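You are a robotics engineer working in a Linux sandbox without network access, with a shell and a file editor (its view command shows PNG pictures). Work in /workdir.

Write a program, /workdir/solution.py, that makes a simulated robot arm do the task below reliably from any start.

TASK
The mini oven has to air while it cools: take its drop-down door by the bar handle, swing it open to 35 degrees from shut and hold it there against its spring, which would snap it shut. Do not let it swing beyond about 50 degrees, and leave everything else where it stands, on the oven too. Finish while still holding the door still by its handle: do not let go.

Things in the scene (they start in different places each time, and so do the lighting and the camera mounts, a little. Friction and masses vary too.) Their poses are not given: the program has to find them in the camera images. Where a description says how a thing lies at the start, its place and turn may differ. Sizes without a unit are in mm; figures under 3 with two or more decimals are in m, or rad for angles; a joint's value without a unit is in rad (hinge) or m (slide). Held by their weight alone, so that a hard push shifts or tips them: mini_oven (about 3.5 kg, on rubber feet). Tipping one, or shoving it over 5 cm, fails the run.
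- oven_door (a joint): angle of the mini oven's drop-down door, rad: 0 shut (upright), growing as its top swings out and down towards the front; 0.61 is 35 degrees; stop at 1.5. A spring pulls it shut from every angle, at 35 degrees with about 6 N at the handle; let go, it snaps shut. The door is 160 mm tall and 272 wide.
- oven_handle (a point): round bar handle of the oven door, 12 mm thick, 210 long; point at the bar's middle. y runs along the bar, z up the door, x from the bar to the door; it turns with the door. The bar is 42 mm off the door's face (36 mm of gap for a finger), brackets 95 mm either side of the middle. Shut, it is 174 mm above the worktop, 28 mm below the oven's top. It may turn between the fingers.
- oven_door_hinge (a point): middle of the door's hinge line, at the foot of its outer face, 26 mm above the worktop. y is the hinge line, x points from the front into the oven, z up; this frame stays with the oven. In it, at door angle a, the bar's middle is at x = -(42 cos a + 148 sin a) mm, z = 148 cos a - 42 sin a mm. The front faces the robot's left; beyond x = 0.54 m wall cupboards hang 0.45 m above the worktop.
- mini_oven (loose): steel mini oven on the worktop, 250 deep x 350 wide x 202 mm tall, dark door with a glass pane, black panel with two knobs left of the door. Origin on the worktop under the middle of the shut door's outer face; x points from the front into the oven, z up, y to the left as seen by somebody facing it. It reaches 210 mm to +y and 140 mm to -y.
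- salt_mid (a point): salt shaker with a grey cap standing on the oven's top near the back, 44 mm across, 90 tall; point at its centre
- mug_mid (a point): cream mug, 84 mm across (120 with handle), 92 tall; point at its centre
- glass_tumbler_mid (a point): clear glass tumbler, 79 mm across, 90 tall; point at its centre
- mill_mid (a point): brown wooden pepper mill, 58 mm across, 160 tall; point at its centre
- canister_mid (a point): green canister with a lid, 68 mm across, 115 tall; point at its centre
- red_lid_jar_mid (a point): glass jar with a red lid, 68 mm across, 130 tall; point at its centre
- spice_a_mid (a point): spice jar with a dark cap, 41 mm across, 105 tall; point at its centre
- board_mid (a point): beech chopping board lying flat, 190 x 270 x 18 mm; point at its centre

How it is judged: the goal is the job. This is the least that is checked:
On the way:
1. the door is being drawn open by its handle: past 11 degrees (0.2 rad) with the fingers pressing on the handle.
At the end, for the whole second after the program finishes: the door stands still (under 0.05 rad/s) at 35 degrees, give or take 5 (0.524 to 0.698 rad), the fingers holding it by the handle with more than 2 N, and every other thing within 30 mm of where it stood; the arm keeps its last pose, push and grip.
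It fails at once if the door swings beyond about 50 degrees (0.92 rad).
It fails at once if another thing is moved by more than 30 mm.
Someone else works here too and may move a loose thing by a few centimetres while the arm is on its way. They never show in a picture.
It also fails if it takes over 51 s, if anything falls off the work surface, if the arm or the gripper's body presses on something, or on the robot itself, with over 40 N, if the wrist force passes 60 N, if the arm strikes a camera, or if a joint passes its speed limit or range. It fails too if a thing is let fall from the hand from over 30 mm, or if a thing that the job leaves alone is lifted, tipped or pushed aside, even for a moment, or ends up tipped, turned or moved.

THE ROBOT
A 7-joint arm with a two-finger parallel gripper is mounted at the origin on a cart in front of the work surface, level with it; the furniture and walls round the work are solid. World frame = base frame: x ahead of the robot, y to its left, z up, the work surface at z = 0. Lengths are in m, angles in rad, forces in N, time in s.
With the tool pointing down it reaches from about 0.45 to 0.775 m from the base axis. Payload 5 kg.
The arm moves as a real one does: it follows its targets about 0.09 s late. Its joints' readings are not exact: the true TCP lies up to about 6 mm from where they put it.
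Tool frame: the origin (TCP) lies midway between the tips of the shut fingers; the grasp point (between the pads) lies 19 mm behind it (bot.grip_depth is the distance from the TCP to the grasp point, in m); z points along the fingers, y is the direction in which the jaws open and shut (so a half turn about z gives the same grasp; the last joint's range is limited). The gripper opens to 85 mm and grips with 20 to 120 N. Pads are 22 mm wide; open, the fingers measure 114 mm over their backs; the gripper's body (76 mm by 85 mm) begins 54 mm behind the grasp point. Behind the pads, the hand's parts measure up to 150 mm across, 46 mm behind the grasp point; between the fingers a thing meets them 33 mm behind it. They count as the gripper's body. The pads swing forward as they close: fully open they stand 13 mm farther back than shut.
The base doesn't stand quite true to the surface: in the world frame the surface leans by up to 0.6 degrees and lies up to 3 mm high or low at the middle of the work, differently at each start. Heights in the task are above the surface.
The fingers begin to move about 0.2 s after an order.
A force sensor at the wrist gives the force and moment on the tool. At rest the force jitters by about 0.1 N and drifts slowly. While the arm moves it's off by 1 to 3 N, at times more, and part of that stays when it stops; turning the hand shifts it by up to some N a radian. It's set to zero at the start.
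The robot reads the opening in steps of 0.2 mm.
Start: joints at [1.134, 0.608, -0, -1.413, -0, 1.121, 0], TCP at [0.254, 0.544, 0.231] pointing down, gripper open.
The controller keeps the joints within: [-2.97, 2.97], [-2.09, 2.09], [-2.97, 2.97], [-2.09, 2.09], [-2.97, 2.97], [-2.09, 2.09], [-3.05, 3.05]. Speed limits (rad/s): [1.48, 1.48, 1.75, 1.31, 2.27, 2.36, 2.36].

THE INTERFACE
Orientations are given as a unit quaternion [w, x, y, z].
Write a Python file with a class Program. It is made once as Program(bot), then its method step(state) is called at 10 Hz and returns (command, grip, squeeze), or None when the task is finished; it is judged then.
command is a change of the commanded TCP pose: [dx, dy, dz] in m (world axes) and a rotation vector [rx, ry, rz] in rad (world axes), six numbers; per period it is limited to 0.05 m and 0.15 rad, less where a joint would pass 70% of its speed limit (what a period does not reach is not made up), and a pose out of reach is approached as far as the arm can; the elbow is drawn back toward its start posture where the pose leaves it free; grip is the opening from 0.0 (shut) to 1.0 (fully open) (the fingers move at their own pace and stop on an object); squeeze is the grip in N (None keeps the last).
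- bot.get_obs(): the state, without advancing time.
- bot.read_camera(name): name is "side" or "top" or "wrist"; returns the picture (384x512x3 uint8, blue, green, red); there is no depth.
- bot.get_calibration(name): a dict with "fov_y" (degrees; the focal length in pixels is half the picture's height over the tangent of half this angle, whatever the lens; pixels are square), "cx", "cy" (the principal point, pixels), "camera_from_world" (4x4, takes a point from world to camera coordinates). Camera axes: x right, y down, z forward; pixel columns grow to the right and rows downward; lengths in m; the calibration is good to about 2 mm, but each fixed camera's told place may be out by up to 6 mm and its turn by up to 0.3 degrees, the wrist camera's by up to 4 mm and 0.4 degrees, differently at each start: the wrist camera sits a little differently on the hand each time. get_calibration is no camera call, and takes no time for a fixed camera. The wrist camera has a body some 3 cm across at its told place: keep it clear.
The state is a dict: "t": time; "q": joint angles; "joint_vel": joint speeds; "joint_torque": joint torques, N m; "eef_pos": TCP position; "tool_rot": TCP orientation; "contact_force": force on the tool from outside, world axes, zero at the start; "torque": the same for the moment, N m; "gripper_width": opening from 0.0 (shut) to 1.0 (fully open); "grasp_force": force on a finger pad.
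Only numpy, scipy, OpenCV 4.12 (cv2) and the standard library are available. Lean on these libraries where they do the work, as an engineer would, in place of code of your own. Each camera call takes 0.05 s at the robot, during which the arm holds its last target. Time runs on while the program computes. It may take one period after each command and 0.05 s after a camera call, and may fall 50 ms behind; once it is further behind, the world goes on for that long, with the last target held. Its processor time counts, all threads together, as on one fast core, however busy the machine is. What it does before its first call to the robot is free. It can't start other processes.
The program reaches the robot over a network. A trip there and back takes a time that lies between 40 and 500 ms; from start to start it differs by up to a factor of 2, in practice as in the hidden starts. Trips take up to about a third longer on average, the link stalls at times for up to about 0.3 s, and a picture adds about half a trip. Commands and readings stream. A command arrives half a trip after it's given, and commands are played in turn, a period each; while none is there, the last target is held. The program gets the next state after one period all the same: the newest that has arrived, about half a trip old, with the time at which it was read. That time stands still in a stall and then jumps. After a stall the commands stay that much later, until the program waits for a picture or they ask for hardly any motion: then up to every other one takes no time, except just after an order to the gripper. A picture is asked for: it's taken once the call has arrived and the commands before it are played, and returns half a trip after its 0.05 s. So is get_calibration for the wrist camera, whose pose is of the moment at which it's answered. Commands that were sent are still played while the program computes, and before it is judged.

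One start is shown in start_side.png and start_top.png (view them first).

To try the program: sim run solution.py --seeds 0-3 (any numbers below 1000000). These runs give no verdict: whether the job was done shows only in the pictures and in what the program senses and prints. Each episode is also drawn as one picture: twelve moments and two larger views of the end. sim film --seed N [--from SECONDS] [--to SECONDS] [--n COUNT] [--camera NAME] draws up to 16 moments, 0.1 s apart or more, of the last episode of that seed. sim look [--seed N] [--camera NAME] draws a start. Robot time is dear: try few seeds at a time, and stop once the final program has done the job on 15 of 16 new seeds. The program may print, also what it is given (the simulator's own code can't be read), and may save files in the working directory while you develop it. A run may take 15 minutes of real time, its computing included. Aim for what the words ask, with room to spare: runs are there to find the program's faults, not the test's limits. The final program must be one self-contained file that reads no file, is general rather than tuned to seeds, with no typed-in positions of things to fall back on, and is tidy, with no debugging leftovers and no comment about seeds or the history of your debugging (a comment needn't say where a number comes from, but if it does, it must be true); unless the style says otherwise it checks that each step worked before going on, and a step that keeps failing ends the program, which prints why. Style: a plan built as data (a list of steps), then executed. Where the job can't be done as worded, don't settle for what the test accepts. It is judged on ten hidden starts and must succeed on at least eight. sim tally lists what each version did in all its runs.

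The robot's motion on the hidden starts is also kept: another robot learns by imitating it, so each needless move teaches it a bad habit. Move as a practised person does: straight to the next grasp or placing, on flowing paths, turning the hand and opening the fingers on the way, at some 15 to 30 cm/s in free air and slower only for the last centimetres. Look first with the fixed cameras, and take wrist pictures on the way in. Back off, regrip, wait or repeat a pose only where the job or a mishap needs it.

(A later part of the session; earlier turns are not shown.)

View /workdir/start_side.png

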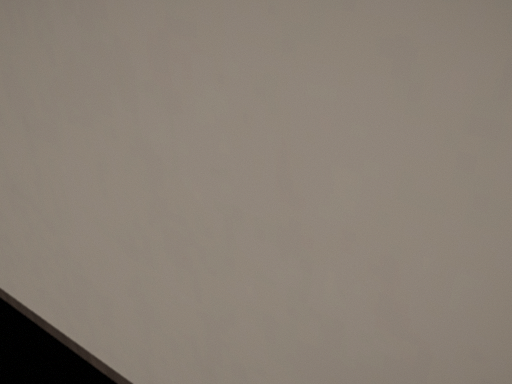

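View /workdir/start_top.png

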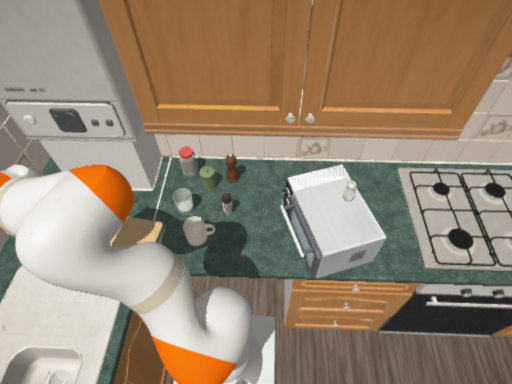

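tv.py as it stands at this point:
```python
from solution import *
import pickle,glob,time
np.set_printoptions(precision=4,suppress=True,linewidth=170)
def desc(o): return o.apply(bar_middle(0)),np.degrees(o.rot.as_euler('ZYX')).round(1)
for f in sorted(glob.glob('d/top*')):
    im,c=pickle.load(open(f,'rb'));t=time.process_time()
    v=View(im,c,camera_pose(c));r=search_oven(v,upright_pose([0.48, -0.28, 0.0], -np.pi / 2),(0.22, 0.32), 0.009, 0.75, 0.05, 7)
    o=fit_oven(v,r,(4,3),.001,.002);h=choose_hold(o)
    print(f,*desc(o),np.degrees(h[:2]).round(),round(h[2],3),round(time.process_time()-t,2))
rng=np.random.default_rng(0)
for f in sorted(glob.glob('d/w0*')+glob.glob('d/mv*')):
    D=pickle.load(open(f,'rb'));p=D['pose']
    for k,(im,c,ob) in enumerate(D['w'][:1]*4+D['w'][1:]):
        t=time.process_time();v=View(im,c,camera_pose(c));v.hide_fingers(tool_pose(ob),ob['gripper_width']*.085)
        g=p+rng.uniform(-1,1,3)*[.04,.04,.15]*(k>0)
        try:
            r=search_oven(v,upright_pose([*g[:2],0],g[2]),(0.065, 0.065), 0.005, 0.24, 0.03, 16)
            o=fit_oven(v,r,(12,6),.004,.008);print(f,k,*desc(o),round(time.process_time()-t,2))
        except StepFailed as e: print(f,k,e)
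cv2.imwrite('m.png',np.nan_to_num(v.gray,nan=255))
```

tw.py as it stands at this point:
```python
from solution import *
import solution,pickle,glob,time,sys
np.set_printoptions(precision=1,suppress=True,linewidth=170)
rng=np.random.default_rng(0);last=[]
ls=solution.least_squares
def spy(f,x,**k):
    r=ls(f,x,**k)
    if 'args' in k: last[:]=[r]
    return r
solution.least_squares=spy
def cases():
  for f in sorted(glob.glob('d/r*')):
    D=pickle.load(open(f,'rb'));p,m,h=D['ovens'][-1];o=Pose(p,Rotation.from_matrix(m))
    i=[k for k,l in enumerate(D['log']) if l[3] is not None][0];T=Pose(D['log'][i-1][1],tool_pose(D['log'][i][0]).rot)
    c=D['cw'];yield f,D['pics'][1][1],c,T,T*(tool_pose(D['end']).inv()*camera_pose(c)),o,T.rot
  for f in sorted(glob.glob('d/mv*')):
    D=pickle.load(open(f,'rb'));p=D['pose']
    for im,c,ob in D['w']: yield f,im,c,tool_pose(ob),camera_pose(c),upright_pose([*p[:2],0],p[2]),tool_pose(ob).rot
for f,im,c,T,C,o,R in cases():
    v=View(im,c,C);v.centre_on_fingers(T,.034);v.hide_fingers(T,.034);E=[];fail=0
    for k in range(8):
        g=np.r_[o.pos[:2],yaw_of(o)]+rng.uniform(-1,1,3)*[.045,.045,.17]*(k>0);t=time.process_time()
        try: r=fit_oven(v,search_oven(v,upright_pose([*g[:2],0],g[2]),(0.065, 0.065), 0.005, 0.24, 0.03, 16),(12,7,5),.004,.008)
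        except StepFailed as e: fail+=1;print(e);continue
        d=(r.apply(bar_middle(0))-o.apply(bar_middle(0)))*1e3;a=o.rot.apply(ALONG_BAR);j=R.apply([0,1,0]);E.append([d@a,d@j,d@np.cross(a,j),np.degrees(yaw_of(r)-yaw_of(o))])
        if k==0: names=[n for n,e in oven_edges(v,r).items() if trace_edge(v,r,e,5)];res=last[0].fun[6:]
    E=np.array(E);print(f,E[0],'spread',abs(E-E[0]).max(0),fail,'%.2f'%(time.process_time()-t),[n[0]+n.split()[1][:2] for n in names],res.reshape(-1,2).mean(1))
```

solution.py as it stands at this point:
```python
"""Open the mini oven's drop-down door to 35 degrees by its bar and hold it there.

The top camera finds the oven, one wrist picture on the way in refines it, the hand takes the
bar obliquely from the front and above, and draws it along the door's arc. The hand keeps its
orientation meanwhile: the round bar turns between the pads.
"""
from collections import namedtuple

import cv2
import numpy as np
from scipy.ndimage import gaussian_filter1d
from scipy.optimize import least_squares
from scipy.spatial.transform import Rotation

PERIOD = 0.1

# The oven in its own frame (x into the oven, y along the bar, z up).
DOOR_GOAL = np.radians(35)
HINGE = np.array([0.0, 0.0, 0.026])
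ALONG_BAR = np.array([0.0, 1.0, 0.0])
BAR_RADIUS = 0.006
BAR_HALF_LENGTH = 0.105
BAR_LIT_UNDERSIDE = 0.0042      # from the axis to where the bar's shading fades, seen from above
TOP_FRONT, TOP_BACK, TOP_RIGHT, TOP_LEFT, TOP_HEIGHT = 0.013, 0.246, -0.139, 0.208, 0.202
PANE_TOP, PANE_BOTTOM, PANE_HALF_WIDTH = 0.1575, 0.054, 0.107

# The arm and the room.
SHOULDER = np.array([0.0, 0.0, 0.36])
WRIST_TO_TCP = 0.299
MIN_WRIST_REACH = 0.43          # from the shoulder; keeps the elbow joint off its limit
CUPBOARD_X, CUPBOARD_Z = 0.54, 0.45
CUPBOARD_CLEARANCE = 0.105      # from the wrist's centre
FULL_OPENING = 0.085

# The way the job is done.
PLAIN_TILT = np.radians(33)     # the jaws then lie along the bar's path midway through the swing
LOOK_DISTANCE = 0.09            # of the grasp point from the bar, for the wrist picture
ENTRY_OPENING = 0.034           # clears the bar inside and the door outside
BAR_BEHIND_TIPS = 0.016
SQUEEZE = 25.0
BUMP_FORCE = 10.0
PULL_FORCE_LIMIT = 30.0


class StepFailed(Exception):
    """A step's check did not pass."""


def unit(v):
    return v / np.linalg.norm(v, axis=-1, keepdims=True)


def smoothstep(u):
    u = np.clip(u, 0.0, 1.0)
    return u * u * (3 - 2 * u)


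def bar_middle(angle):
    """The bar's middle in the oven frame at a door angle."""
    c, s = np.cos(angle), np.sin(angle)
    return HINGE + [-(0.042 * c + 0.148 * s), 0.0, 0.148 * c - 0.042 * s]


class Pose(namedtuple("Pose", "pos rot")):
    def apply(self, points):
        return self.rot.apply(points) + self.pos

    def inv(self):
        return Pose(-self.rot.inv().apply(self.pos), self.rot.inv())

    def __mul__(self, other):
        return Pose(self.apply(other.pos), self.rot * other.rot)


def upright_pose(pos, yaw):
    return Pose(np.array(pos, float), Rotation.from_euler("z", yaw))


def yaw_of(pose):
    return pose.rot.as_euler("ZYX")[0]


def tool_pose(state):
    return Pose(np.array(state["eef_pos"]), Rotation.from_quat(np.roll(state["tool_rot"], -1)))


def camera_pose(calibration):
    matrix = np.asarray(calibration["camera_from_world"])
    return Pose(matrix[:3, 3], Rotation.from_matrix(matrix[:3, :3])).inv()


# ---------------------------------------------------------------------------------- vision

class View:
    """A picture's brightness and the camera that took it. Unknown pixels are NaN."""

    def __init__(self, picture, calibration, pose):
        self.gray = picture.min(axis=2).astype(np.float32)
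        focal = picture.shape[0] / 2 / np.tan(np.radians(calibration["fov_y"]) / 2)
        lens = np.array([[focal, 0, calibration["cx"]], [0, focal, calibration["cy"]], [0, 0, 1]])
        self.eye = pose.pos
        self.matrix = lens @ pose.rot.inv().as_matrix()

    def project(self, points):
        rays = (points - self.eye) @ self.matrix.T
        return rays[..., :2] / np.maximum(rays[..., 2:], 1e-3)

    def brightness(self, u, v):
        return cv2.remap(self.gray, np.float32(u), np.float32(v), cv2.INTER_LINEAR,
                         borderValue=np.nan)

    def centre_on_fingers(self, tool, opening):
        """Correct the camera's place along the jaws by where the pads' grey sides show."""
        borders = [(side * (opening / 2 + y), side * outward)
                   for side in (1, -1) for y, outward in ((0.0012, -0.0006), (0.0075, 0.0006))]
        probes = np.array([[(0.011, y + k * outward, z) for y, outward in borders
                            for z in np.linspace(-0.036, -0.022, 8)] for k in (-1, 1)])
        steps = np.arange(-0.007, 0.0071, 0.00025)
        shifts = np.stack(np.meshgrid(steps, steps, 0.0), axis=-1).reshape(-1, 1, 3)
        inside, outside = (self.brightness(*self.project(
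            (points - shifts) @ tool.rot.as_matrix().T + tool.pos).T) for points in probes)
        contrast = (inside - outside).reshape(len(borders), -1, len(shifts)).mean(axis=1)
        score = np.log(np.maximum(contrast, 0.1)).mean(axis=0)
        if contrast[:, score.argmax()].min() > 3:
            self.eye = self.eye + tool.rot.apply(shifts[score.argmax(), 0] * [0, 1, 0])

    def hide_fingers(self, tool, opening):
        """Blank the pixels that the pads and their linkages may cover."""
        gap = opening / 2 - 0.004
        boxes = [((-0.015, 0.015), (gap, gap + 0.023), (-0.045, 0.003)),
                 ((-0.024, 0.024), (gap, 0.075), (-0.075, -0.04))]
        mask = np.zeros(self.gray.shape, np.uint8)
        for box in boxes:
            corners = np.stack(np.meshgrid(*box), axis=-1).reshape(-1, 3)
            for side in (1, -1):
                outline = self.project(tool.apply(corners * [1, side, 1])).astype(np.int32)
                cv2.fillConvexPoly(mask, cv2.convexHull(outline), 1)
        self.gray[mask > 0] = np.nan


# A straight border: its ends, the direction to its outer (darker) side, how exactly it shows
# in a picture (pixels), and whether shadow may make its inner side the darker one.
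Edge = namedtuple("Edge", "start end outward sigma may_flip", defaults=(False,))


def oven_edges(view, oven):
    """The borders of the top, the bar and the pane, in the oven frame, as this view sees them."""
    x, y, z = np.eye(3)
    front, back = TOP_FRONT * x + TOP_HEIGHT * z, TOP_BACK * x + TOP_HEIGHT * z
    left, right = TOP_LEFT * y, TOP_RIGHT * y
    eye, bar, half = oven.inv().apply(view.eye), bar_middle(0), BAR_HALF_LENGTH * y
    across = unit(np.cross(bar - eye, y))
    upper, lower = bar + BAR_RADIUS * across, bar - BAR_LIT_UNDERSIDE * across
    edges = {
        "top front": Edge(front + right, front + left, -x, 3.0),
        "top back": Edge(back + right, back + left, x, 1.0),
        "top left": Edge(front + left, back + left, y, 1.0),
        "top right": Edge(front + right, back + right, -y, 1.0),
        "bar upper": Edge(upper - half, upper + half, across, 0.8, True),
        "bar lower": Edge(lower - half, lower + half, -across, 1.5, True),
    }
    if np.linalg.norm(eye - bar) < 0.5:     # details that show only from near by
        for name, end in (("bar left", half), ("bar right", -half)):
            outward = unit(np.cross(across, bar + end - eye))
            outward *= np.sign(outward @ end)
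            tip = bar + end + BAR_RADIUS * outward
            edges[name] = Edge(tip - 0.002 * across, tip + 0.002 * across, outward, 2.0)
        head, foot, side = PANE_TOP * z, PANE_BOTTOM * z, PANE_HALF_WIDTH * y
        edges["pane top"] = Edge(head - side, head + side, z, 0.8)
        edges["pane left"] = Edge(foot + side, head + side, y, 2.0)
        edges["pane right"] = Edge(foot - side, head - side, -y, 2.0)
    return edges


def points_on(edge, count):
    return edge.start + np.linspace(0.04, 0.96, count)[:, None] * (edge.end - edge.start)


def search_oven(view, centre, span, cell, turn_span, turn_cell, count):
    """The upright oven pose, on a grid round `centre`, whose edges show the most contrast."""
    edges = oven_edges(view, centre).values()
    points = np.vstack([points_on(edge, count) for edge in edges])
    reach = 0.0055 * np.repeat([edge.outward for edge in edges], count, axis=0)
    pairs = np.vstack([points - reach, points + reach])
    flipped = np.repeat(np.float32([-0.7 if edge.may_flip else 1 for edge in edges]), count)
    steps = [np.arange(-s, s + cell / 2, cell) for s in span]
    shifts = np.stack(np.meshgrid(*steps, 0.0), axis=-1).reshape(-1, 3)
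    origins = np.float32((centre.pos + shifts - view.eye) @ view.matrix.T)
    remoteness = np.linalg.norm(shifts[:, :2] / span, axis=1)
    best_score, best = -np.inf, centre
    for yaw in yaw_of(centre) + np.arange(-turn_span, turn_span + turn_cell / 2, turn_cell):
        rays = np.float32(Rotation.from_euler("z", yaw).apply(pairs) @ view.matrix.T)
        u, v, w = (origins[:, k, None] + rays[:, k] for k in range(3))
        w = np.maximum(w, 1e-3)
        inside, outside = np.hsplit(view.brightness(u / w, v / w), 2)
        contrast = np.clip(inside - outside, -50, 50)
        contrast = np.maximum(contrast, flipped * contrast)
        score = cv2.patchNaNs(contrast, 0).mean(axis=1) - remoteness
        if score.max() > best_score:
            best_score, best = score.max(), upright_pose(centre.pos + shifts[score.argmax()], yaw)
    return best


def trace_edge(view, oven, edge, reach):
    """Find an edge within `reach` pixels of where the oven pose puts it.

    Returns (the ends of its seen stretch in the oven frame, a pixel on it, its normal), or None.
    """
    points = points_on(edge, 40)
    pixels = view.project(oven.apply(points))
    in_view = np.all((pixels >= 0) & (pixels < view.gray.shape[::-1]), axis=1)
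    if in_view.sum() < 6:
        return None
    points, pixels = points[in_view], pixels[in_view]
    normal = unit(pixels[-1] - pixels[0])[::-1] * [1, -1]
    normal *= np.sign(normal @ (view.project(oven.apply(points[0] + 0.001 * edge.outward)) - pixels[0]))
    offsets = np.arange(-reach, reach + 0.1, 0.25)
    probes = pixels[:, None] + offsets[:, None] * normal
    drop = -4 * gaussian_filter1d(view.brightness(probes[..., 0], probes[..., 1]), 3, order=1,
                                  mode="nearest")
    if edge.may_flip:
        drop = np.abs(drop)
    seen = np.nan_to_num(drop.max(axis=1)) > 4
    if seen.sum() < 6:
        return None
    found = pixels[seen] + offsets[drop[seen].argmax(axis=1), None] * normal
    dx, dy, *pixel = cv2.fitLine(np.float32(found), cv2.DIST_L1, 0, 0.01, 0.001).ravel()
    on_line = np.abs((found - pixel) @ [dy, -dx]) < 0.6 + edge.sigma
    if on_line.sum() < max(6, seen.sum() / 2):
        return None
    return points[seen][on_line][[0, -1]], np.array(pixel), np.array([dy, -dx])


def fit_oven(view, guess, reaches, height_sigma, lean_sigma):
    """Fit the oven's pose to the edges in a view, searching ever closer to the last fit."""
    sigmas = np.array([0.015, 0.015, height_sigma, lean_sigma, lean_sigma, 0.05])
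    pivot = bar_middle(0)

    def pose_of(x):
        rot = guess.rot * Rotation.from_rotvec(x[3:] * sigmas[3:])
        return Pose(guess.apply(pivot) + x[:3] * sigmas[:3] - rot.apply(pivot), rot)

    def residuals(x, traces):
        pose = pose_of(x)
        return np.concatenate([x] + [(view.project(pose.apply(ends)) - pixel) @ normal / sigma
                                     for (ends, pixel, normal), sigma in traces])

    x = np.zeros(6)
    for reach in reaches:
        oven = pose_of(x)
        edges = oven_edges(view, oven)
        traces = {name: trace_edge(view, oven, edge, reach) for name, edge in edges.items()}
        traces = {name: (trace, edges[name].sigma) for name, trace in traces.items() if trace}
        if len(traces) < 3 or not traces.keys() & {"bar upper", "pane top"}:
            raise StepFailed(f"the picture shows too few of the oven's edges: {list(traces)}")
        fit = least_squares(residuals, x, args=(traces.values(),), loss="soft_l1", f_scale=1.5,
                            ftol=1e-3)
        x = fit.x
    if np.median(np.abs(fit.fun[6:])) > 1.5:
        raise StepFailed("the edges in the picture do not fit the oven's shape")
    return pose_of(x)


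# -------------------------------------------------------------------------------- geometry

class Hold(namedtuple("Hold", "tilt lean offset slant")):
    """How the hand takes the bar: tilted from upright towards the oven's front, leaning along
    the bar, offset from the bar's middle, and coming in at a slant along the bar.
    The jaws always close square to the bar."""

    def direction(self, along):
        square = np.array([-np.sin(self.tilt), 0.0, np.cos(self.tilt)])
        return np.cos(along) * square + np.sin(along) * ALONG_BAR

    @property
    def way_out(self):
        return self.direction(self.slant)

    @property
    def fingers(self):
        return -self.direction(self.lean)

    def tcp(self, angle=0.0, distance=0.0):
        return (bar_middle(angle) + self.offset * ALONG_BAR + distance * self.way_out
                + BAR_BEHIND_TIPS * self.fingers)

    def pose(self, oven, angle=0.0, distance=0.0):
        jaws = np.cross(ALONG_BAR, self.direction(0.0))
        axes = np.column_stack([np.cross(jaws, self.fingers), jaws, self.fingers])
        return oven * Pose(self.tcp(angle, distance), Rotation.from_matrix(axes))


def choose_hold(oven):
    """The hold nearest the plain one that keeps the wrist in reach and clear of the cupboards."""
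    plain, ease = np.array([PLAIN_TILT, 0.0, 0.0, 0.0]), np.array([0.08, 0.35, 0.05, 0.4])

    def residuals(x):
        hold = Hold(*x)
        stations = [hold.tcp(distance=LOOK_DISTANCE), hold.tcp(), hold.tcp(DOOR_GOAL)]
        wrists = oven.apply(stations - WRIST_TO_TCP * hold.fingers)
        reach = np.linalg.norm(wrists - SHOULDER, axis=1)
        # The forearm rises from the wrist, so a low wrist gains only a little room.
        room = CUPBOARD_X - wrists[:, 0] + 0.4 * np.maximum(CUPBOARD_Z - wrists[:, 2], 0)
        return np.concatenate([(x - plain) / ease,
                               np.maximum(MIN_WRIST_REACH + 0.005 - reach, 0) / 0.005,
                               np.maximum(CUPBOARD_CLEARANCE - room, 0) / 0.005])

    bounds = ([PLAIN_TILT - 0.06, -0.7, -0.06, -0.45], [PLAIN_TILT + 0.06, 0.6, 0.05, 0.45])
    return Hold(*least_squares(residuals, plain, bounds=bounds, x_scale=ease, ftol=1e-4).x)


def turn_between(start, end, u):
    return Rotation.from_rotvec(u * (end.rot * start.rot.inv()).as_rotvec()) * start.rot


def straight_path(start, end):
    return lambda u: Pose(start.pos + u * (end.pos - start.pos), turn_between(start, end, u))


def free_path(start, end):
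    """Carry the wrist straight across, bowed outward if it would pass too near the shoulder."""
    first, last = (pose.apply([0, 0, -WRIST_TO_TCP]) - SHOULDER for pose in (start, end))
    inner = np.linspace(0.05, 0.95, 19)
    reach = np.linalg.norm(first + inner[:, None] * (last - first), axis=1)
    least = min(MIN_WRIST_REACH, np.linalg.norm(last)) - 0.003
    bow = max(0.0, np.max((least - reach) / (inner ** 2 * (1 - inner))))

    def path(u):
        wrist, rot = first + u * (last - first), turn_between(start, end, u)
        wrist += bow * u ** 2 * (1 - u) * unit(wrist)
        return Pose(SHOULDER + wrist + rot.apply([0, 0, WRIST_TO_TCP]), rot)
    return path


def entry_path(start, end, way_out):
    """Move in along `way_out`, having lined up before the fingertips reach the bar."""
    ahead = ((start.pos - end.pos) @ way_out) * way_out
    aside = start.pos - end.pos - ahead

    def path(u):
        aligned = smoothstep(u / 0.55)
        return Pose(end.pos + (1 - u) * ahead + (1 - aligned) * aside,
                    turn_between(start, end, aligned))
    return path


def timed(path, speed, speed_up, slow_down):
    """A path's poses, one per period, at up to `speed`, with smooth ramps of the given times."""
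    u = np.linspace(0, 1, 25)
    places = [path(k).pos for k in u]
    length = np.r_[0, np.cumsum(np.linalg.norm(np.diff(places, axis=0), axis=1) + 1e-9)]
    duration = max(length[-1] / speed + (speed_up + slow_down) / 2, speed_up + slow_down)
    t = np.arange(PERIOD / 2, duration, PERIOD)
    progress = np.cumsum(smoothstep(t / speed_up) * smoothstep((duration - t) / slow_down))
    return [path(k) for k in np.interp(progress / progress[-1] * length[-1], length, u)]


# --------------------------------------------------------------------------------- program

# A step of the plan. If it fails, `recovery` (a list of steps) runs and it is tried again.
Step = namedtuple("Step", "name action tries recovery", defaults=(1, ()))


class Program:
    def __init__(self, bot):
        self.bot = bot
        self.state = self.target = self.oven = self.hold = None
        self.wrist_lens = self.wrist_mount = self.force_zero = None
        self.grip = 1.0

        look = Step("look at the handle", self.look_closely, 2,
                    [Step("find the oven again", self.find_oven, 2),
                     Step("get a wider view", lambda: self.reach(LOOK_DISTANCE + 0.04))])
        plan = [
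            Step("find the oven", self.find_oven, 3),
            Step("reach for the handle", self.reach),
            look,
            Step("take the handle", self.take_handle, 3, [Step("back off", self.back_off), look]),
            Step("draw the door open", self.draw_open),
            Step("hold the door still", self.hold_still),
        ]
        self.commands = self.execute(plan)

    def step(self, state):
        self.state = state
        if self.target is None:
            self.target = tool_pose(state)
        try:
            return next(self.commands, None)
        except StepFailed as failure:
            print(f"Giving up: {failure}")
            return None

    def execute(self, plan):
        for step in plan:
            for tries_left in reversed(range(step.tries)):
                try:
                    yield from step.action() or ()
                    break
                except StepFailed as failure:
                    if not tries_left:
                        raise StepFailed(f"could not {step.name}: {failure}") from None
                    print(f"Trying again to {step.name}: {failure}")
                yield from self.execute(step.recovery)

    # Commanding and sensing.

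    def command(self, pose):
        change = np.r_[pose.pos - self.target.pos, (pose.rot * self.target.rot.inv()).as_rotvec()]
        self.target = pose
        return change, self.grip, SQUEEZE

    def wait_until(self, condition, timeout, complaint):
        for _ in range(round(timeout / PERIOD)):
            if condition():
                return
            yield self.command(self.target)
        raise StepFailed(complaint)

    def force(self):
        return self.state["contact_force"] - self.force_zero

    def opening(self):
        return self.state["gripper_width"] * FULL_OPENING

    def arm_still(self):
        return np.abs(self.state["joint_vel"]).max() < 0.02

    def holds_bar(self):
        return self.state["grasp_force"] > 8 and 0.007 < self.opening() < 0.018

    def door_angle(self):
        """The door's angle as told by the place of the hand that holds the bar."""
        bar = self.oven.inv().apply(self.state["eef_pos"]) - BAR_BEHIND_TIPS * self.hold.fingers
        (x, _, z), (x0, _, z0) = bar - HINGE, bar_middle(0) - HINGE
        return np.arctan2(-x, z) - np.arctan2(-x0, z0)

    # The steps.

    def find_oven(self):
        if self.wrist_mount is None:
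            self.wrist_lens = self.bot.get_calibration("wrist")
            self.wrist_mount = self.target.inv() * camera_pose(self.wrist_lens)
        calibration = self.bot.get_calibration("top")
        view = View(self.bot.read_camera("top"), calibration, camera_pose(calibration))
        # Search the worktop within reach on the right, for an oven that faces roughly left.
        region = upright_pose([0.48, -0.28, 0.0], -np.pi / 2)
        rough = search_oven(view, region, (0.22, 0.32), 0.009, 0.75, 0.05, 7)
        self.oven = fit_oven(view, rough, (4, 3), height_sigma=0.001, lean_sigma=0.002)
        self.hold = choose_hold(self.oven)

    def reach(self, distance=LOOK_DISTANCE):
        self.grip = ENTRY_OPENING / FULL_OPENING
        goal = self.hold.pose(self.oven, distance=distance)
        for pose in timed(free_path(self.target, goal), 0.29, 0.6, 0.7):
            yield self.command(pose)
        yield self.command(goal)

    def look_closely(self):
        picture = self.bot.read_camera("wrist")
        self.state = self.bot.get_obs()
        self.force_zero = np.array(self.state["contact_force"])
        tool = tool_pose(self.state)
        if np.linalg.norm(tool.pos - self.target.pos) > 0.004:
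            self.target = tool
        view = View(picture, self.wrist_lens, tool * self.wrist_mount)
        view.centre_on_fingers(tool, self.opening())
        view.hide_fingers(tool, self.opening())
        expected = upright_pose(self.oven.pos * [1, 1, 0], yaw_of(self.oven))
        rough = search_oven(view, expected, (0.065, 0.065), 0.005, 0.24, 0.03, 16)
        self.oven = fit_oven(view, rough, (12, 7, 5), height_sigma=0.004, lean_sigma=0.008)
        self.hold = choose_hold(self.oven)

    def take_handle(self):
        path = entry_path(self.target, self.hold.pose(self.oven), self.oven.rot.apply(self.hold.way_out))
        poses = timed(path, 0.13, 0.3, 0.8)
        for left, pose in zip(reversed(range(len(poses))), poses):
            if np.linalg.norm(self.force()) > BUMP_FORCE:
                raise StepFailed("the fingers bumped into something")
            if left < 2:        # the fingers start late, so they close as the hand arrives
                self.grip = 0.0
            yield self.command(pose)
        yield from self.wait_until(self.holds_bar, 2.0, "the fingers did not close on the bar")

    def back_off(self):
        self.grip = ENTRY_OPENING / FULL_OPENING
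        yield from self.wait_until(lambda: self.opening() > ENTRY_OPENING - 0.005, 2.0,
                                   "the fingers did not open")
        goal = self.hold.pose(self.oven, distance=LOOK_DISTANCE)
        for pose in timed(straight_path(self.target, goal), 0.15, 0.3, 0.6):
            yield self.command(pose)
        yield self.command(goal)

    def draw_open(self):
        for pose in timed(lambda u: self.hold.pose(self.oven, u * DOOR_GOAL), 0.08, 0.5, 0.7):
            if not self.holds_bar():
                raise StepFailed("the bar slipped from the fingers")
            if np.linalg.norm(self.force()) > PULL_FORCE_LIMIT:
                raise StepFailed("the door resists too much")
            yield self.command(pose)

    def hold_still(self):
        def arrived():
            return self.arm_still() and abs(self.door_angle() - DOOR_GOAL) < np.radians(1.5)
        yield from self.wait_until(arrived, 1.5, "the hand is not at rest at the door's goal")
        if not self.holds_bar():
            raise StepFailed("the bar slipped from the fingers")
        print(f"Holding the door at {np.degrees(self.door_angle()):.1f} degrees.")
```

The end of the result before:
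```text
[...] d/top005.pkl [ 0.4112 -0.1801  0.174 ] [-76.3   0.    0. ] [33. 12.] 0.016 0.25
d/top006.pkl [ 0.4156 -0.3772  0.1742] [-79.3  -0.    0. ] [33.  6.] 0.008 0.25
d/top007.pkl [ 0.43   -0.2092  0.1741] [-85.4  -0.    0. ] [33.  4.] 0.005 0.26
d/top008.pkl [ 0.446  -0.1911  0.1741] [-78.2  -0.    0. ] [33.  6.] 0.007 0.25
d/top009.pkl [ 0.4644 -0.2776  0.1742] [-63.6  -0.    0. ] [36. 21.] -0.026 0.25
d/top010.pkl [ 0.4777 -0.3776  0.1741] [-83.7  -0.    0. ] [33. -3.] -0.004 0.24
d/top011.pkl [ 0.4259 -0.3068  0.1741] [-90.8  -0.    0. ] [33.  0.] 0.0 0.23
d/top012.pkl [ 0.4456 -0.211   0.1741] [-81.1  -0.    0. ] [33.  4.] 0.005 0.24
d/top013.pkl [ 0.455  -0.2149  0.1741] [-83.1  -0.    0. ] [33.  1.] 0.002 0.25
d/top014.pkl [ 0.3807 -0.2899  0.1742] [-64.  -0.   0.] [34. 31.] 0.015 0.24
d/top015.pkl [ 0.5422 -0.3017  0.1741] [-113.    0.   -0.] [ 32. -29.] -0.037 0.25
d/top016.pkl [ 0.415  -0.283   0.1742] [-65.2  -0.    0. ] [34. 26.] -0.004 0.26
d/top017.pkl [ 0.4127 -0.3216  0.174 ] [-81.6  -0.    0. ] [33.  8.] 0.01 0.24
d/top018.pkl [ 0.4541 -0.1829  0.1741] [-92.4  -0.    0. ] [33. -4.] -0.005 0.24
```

```bash
cd /workdir; python3 - <<'E'
t=open('solution.py').read()
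a=t.index('    edges = {\n        "top front"');b=t.index('def points_on')
t=t[:a]+'''    near = np.linalg.norm(eye - bar) < 0.5      # then the bar shows against the pane
    edges = {
        "top front": Edge(front + right, front + left, -x, 3.0),
        "top back": Edge(back + right, back + left, x, 1.0),
        "top left": Edge(front + left, back + left, y, 1.0),
        "top right": Edge(front + right, back + right, -y, 1.0),
        "bar upper": Edge(upper - half, upper + half, across, 0.8, near),
        "bar lower": Edge(lower - half, lower + half, -across, 1.5, near),
    }
    if near:
        head, side = PANE_TOP * z, PANE_HALF_WIDTH * y
        edges["pane top"] = Edge(head - side, head + side, z, 0.8)
    return edges


'''+t[b:]
t=t.replace("PANE_TOP, PANE_BOTTOM, PANE_HALF_WIDTH = 0.1575, 0.054, 0.107","PANE_TOP, PANE_HALF_WIDTH = 0.1575, 0.107")
open('solution.py','w').write(t)
t=open('tw.py').read()
t=t.replace("    E=np.array(E);","""    g=cv2.cvtColor(np.nan_to_num(v.gray).astype(np.uint8),cv2.COLOR_GRAY2BGR);g[np.isnan(v.gray)]=im[np.isnan(v.gray)]+np.uint8([0,0,60])
    for n,e in oven_edges(v,r0).items():
        for q in v.project(r0.apply(points_on(e,30))): cv2.circle(g,tuple(np.clip(q,-9,999).astype(int).tolist()),1,(0,255,0) if n in names else (0,255,255),-1)
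    ims.append(g);E=np.array(E);""").replace("if k==0: names","if k==0: r0=r;names").replace("last=[]","last=[];ims=[]")
t+="cv2.imwrite('m.png',np.vstack([np.hstack(ims[i:i+4]) for i in (0,4,8)]))\n"
t=t.replace("glob.glob('d/mv*')","[]")
open('tw.py','w').write(t)
E
OMP_NUM_THREADS=1 python3 tw.py
```

View /workdir/m.png

```text
d/r000.pkl [-6.5 -2.2 -0.5  0.1] spread [15.5  0.1  0.3  0.3] 0 0.15 ['tfr', 'tba', 'bup', 'blo', 'pto'] [-0.9  0.1  0.  -0.7  0.3  0.4]
d/r001.pkl [ 0.6 -0.5 -0.1  0.6] spread [1.5 0.  0.7 0. ] 0 0.11 ['tfr', 'tri', 'bup', 'blo', 'pto'] [ 0.4 -0.   0.3 -0.2  0.1]
the picture shows too few of the oven's edges: ['top front', 'pane top']
the picture shows too few of the oven's edges: ['top front', 'pane top']
d/r002.pkl [11.5 -0.3 -0.4  0.1] spread [17.2  0.1  1.   0.1] 2 0.09 ['tfr', 'bup', 'blo', 'pto'] [-1.1  0.   1.1  0.8]
d/r003.pkl [12.  -0.2 -0.1  0.2] spread [15.6  0.1  0.4  0. ] 0 0.09 ['tfr', 'bup', 'blo', 'pto'] [-0.5 -0.3  0.7  0.2]
d/r004.pkl [ 1.3 -0.1 -0.2  0.3] spread [3.1 0.1 2.1 0. ] 0 0.09 ['tfr', 'tri', 'bup', 'blo', 'pto'] [-0.1 -0.1 -0.2  0.9  0.3]
d/r005.pkl [ 3.   0.  -1.5  0.2] spread [1.8 0.1 1.1 0.1] 0 0.11 ['tfr', 'tri', 'bup', 'blo', 'pto'] [-0.5 -0.  -0.1  0.3  0.2]
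d/r006.pkl [ 2.4 -0.1 -1.8  0.5] spread [5.3 0.1 1.3 0.1] 0 0.10 ['tfr', 'tri', 'bup', 'blo', 'pto'] [-0.4 -0.   0.9  0.6]
d/r007.pkl [ 0.9 -0.1 -0.4  0.1] spread [11.   0.   1.7  0.1] 0 0.13 ['tfr', 'tri', 'bup', 'blo', 'pto'] [ 0.3 -0.  -0.2  0.5  0. ]
d/r009.pkl [ 2.   0.  -0.7  0.1] spread [1.2 0.  0.4 0.1] 0 0.12 ['tfr', 'tri', 'bup', 'blo', 'pto'] [ 0.3 -0.   0.1  0.4  0.3]
d/r010.pkl [ 4.2  0.  -1.3  0.2] spread [30.   0.   0.2  0.1] 0 0.14 ['tfr', 'bup', 'blo', 'pto'] [ 0.3  0.3 -0.2  0.1]
d/r014.pkl [ 5.6  0.3 -2.4  0.2] spread [2.2 0.1 1.3 0.1] 0 0.11 ['tfr', 'tri', 'bup', 'blo', 'pto'] [-0.4 -0.1  0.1  0.7  0.7]
d/r015.pkl [-5.8 -1.  -2.9  1.2] spread [41.1  0.2  3.4  0.1] 0 0.11 ['tfr', 'bup', 'blo', 'pto'] [-0.1  0.2 -0.1 -0.2]
```

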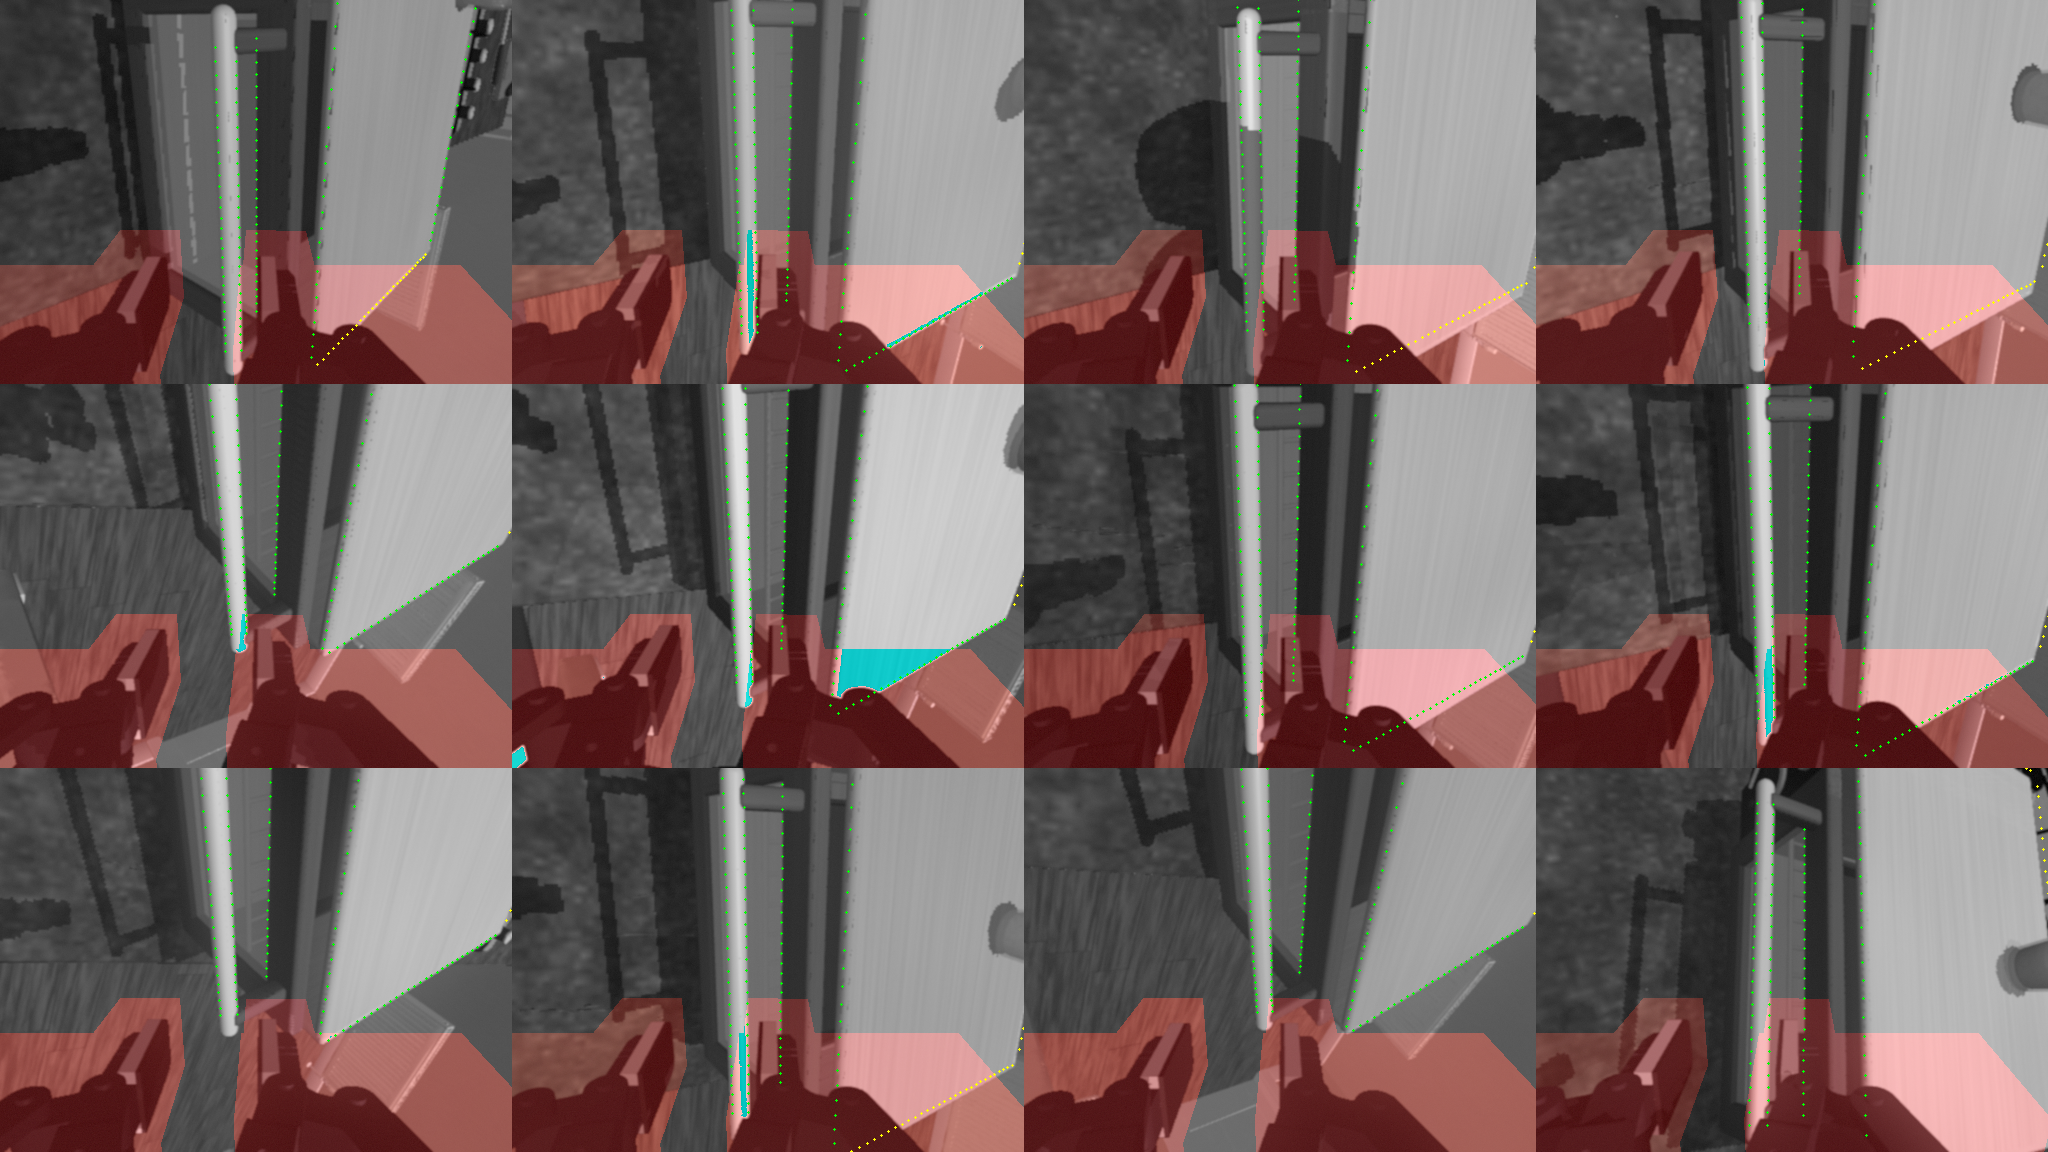

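```bash
cd /workdir; python3 - <<'E'
t=open('solution.py').read()
t=t.replace('''        edges["pane top"] = Edge(head - side, head + side, z, 0.8)
''','''        edges["pane top"] = Edge(head - side, head + side, z, 0.8)
        beyond = unit(np.cross(across, bar + half - eye))
        tip = bar + half + BAR_RADIUS * beyond
        edges["bar tip"] = Edge(tip - 0.002 * across, tip + 0.002 * across, beyond, 2.0)
''')
a=t.index('        gap = opening / 2 - 0.004');b=t.index('        self.gray[mask > 0]')
t=t[:a]+'''        gap = opening / 2 - 0.004
        # A finger's sections from the tip back: half its width, its thickness, its place.
        sections = [(0.015, 0.021, 0.002), (0.015, 0.023, -0.04), (0.015, 0.036, -0.048),
                    (0.018, 0.046, -0.075)]
        rings = np.array([[(x, y, z) for x in (-half, half) for y in (gap, gap + thickness)]
                          for half, thickness, z in sections])
        mask = np.zeros(self.gray.shape, np.uint8)
        for part in np.concatenate([rings[:-1], rings[1:]], axis=1):
            for side in (1, -1):
                outline = self.project(tool.apply(part * [1, side, 1])).astype(np.int32)
                cv2.fillConvexPoly(mask, cv2.convexHull(outline), 1)
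'''+t[b:]
t=t.replace("max(6, seen.sum() / 2)","max(6, 0.35 * seen.sum())")
t=t.replace('''        if len(traces) < 3 or not traces.keys() & {"bar upper", "pane top"}:
            raise StepFailed(f"the picture shows too few of the oven's edges: {list(traces)}")
''','')
t=t.replace('''    if np.median(np.abs(fit.fun[6:]))''','''    if len(traces) < 3 or not traces.keys() & {"bar upper", "pane top"}:
        raise StepFailed(f"the picture shows too few of the oven's edges: {list(traces)}")
    if np.median(np.abs(fit.fun[6:]))''')
open('solution.py','w').write(t)
E
sed -i 's/im\[np.isnan(v.gray)\]+np.uint8(\[0,0,60\])/im[np.isnan(v.gray)]\/\/2+np.uint8([0,0,60])/' tw.py;  OMP_NUM_THREADS=1 python3 tw.py
```

View /workdir/m.png

```text
d/r000.pkl [-9.6 -2.2 -0.8  0.3] spread [1.7 0.1 0.6 0.2] 0 0.16 ['tfr', 'tba', 'tri', 'bup', 'blo', 'pto', 'bti'] [-1.   0.3 -0.1 -0.6  0.3 -0.3  0. ]
d/r001.pkl [-0.5 -0.4 -0.5  0.7] spread [1.1 0.  0.4 0.1] 0 0.18 ['tfr', 'tri', 'bup', 'blo', 'pto'] [ 0.4 -0.   0.3 -0.2  0.1]
d/r002.pkl [-9.5 -0.3  2.3  0.6] spread [5.6 0.  3.4 0.3] 0 0.20 ['tfr', 'tri', 'bup', 'blo', 'pto', 'bti'] [-1.  -0.2  0.2  1.6  1.2  0.1]
d/r003.pkl [-1.5 -0.2 -1.4  0.3] spread [23.   0.4  1.3  0.2] 0 0.16 ['tfr', 'tri', 'bup', 'blo', 'pto'] [-0.5 -0.1 -0.2  0.7  0.2]
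d/r004.pkl [ 2.7 -0.1 -0.7  0.2] spread [4.6 0.1 2.4 0.1] 0 0.17 ['tfr', 'tri', 'bup', 'blo', 'pto'] [ 0.1 -0.1 -0.2  0.9  0.2]
d/r005.pkl [ 0.4  0.1 -1.4  0.2] spread [0.9 0.  0.4 0.1] 0 0.17 ['tfr', 'tri', 'bup', 'blo', 'pto'] [-0.5 -0.1 -0.   0.4  0.3]
d/r006.pkl [-31.   -0.5  -1.3   0.5] spread [19.6  0.4  0.5  0.3] 0 0.16 ['tfr', 'bup', 'blo', 'pto'] [-0.4 -0.1  1.   0.7]
d/r007.pkl [-2.4 -0.1 -0.   0.2] spread [2.3 0.1 1.2 0.2] 0 0.17 ['tfr', 'tri', 'bup', 'blo', 'pto'] [-0.2 -0.1 -0.1  0.6  0.3]
d/r009.pkl [ 2.2  0.  -0.7  0.1] spread [0.7 0.  0.2 0.1] 0 0.13 ['tfr', 'tri', 'bup', 'blo', 'pto'] [ 0.3 -0.   0.1  0.4  0.3]
d/r010.pkl [ 0.1  0.1 -1.9  0.3] spread [1.7 0.1 0.8 0.1] 0 0.14 ['tfr', 'tri', 'bup', 'blo', 'pto'] [ 0.2 -0.   0.2 -0.1  0.1]
d/r014.pkl [ 5.4  0.3 -2.3  0.1] spread [2.1 0.1 0.9 0.1] 0 0.12 ['tfr', 'tri', 'bup', 'blo', 'pto'] [-0.5 -0.1  0.1  0.7  0.7]
d/r015.pkl [-2.9 -1.1 -2.8  1.2] spread [2.3 0.1 3.1 0.1] 0 0.15 ['tfr', 'bup', 'blo', 'pto', 'bti'] [-0.1  0.1  0.1 -0.2 -0. ]
```

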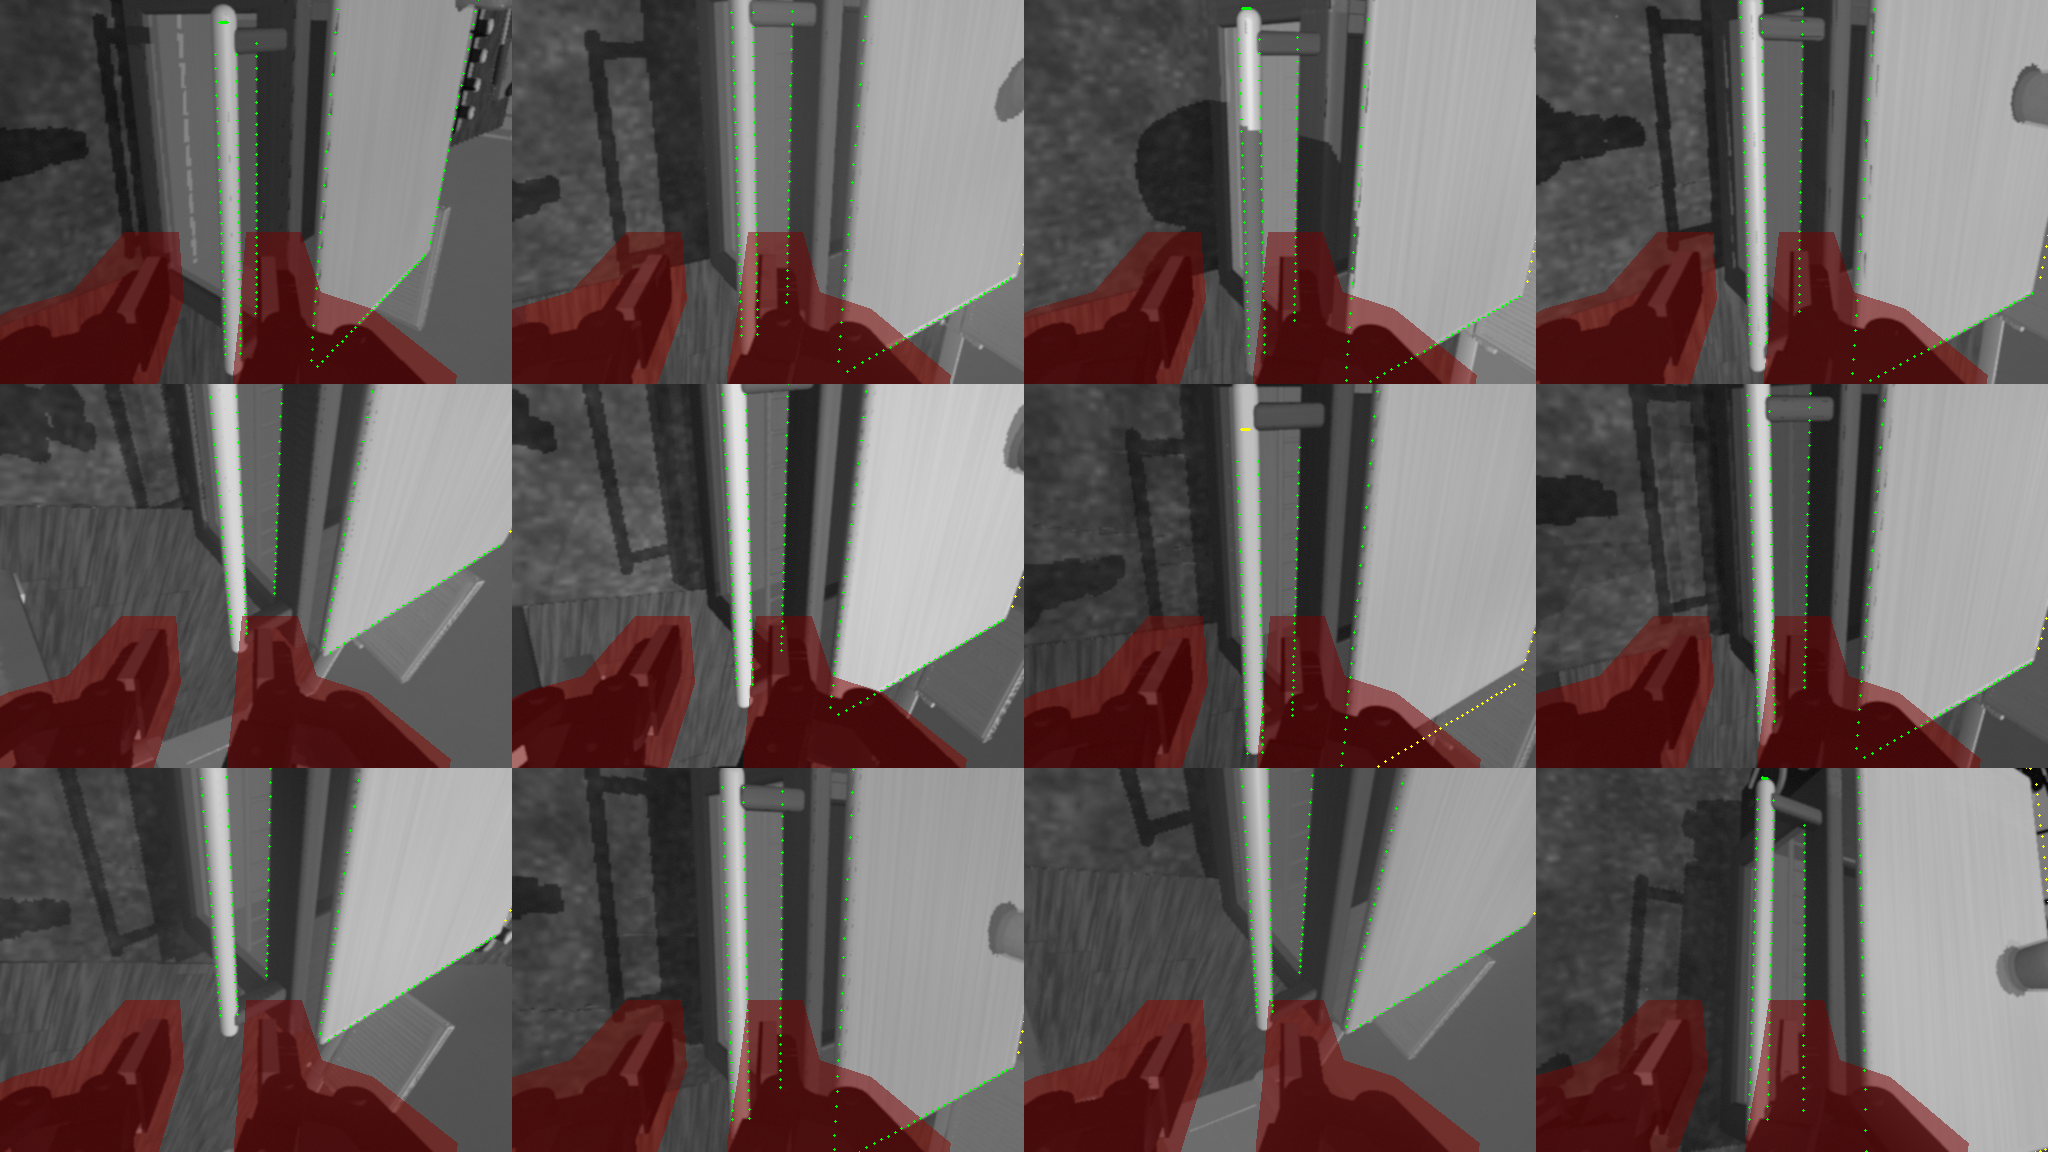

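```bash
cd /workdir; python3 - <<'E'
t=open('solution.py').read()
t=t.replace('''        contrast = np.maximum(contrast, flipped * contrast)
        score = cv2.patchNaNs(contrast, 0).mean(axis=1) - remoteness''','''        # An edge that should show but doesn't counts against a pose; a hidden one counts nothing.
        evidence = np.maximum(contrast, flipped * contrast) - 18
        score = cv2.patchNaNs(evidence, 0).mean(axis=1) - remoteness''')
open('solution.py','w').write(t)
E
OMP_NUM_THREADS=1 python3 tw.py;OMP_NUM_THREADS=1 python3 tv.py 2>&1| grep top
```

```text
d/r000.pkl [-9.6 -2.2 -0.8  0.3] spread [1.7 0.1 0.6 0.2] 0 0.19 ['tfr', 'tba', 'tri', 'bup', 'blo', 'pto', 'bti'] [-1.   0.3 -0.1 -0.6  0.3 -0.3  0. ]
d/r001.pkl [-1.6 -0.5  0.   0.8] spread [1.5 0.  0.9 0.1] 0 0.16 ['tfr', 'tri', 'bup', 'blo', 'pto'] [ 0.4 -0.1  0.4 -0.2  0.2]
d/r002.pkl [-9.5 -0.3  2.3  0.6] spread [3.8 0.  2.4 0.2] 0 0.17 ['tfr', 'tri', 'bup', 'blo', 'pto', 'bti'] [-1.  -0.2  0.2  1.6  1.2  0.1]
d/r003.pkl [-1.5 -0.2 -1.4  0.3] spread [23.   0.4  1.3  0.2] 0 0.18 ['tfr', 'tri', 'bup', 'blo', 'pto'] [-0.5 -0.1 -0.2  0.7  0.2]
d/r004.pkl [ 2.7 -0.1 -0.7  0.2] spread [4.5 0.1 2.4 0.1] 0 0.13 ['tfr', 'tri', 'bup', 'blo', 'pto'] [ 0.1 -0.1 -0.2  0.9  0.2]
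d/r005.pkl [ 0.4  0.1 -1.4  0.2] spread [0.9 0.  0.4 0.1] 0 0.14 ['tfr', 'tri', 'bup', 'blo', 'pto'] [-0.5 -0.1 -0.   0.4  0.3]
d/r006.pkl [-11.7  -0.2  -1.7   0.7] spread [1.5 0.1 0.8 0.1] 0 0.13 ['tfr', 'tri', 'bup', 'blo', 'pto'] [-0.5 -0.1  0.1  1.   0.8]
d/r007.pkl [-2.4 -0.1 -0.   0.2] spread [1.1 0.1 0.7 0.1] 0 0.13 ['tfr', 'tri', 'bup', 'blo', 'pto'] [-0.2 -0.1 -0.1  0.6  0.3]
d/r009.pkl [ 2.9  0.  -1.1  0.1] spread [1.4 0.1 0.6 0.1] 0 0.12 ['tfr', 'tri', 'bup', 'blo', 'pto'] [ 0.2 -0.   0.1  0.3  0.3]
d/r010.pkl [ 0.1  0.1 -1.9  0.3] spread [0.8 0.1 0.6 0.1] 0 0.12 ['tfr', 'tri', 'bup', 'blo', 'pto'] [ 0.2 -0.   0.2 -0.1  0.1]
d/r014.pkl [ 5.4  0.3 -2.3  0.1] spread [2.1 0.1 0.9 0.1] 0 0.14 ['tfr', 'tri', 'bup', 'blo', 'pto'] [-0.5 -0.1  0.1  0.7  0.7]
d/r015.pkl [-2.9 -1.1 -2.8  1.2] spread [2.3 0.1 3.1 0.1] 0 0.14 ['tfr', 'bup', 'blo', 'pto', 'bti'] [-0.1  0.1  0.1 -0.2 -0. ]
d/top000.pkl [ 0.4345 -0.2351  0.1742] [-85.2  -0.    0. ] [33.  3.] 0.004 0.38
d/top001.pkl [ 0.4366 -0.2216  0.174 ] [-85.2  -0.   -0. ] [33.  3.] 0.004 0.38
d/top002.pkl [ 0.4381 -0.3058  0.1741] [-88.  -0.   0.] [33.  0.] 0.0 0.37
d/top003.pkl [ 0.4351 -0.305   0.1741] [-92.3  -0.    0. ] [33. -1.] -0.001 0.37
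d/top004.pkl [ 0.385  -0.2448  0.1741] [-65.8  -0.    0. ] [34. 28.] 0.016 0.36
d/top005.pkl [ 0.411  -0.1799  0.174 ] [-76.2   0.    0. ] [33. 12.] 0.016 0.4
d/top006.pkl [ 0.4152 -0.3774  0.1742] [-79.3  -0.    0. ] [33.  6.] 0.008 0.38
d/top007.pkl [ 0.4299 -0.2075  0.1742] [-85.4  -0.    0. ] [33.  4.] 0.005 0.39
d/top008.pkl [ 0.445  -0.1903  0.1741] [-78.  -0.   0.] [33.  6.] 0.007 0.37
d/top009.pkl [ 0.4666 -0.2834  0.1741] [-63.4  -0.    0. ] [36. 21.] -0.027 0.41
d/top010.pkl [ 0.4761 -0.3791  0.174 ] [-83.1  -0.    0. ] [33. -2.] -0.003 0.4
d/top011.pkl [ 0.426  -0.3068  0.1741] [-90.8  -0.    0. ] [33.  0.] 0.0 0.34
d/top012.pkl [ 0.4458 -0.2089  0.1742] [-81.3  -0.    0. ] [33.  4.] 0.005 0.37
d/top013.pkl [ 0.4548 -0.2133  0.1742] [-83.3  -0.    0. ] [33.  1.] 0.001 0.37
d/top014.pkl [ 0.3829 -0.2952  0.1742] [-63.9  -0.    0. ] [33. 30.] 0.014 0.39
d/top015.pkl [ 0.5425 -0.3016  0.1741] [-113.1    0.    -0. ] [ 32. -29.] -0.037 0.35
d/top016.pkl [ 0.4148 -0.2831  0.1742] [-65.2  -0.    0. ] [34. 26.] -0.004 0.37
d/top017.pkl [ 0.4127 -0.3217  0.174 ] [-81.6   0.    0. ] [33.  8.] 0.009 0.36
d/top018.pkl [ 0.4534 -0.1824  0.1741] [-92.2  -0.    0. ] [33. -4.] -0.005 0.37
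d/top019.pkl [ 0.4449 -0.2375  0.1741] [-89.1  -0.    0. ] [33. -1.] -0.001 0.36
```

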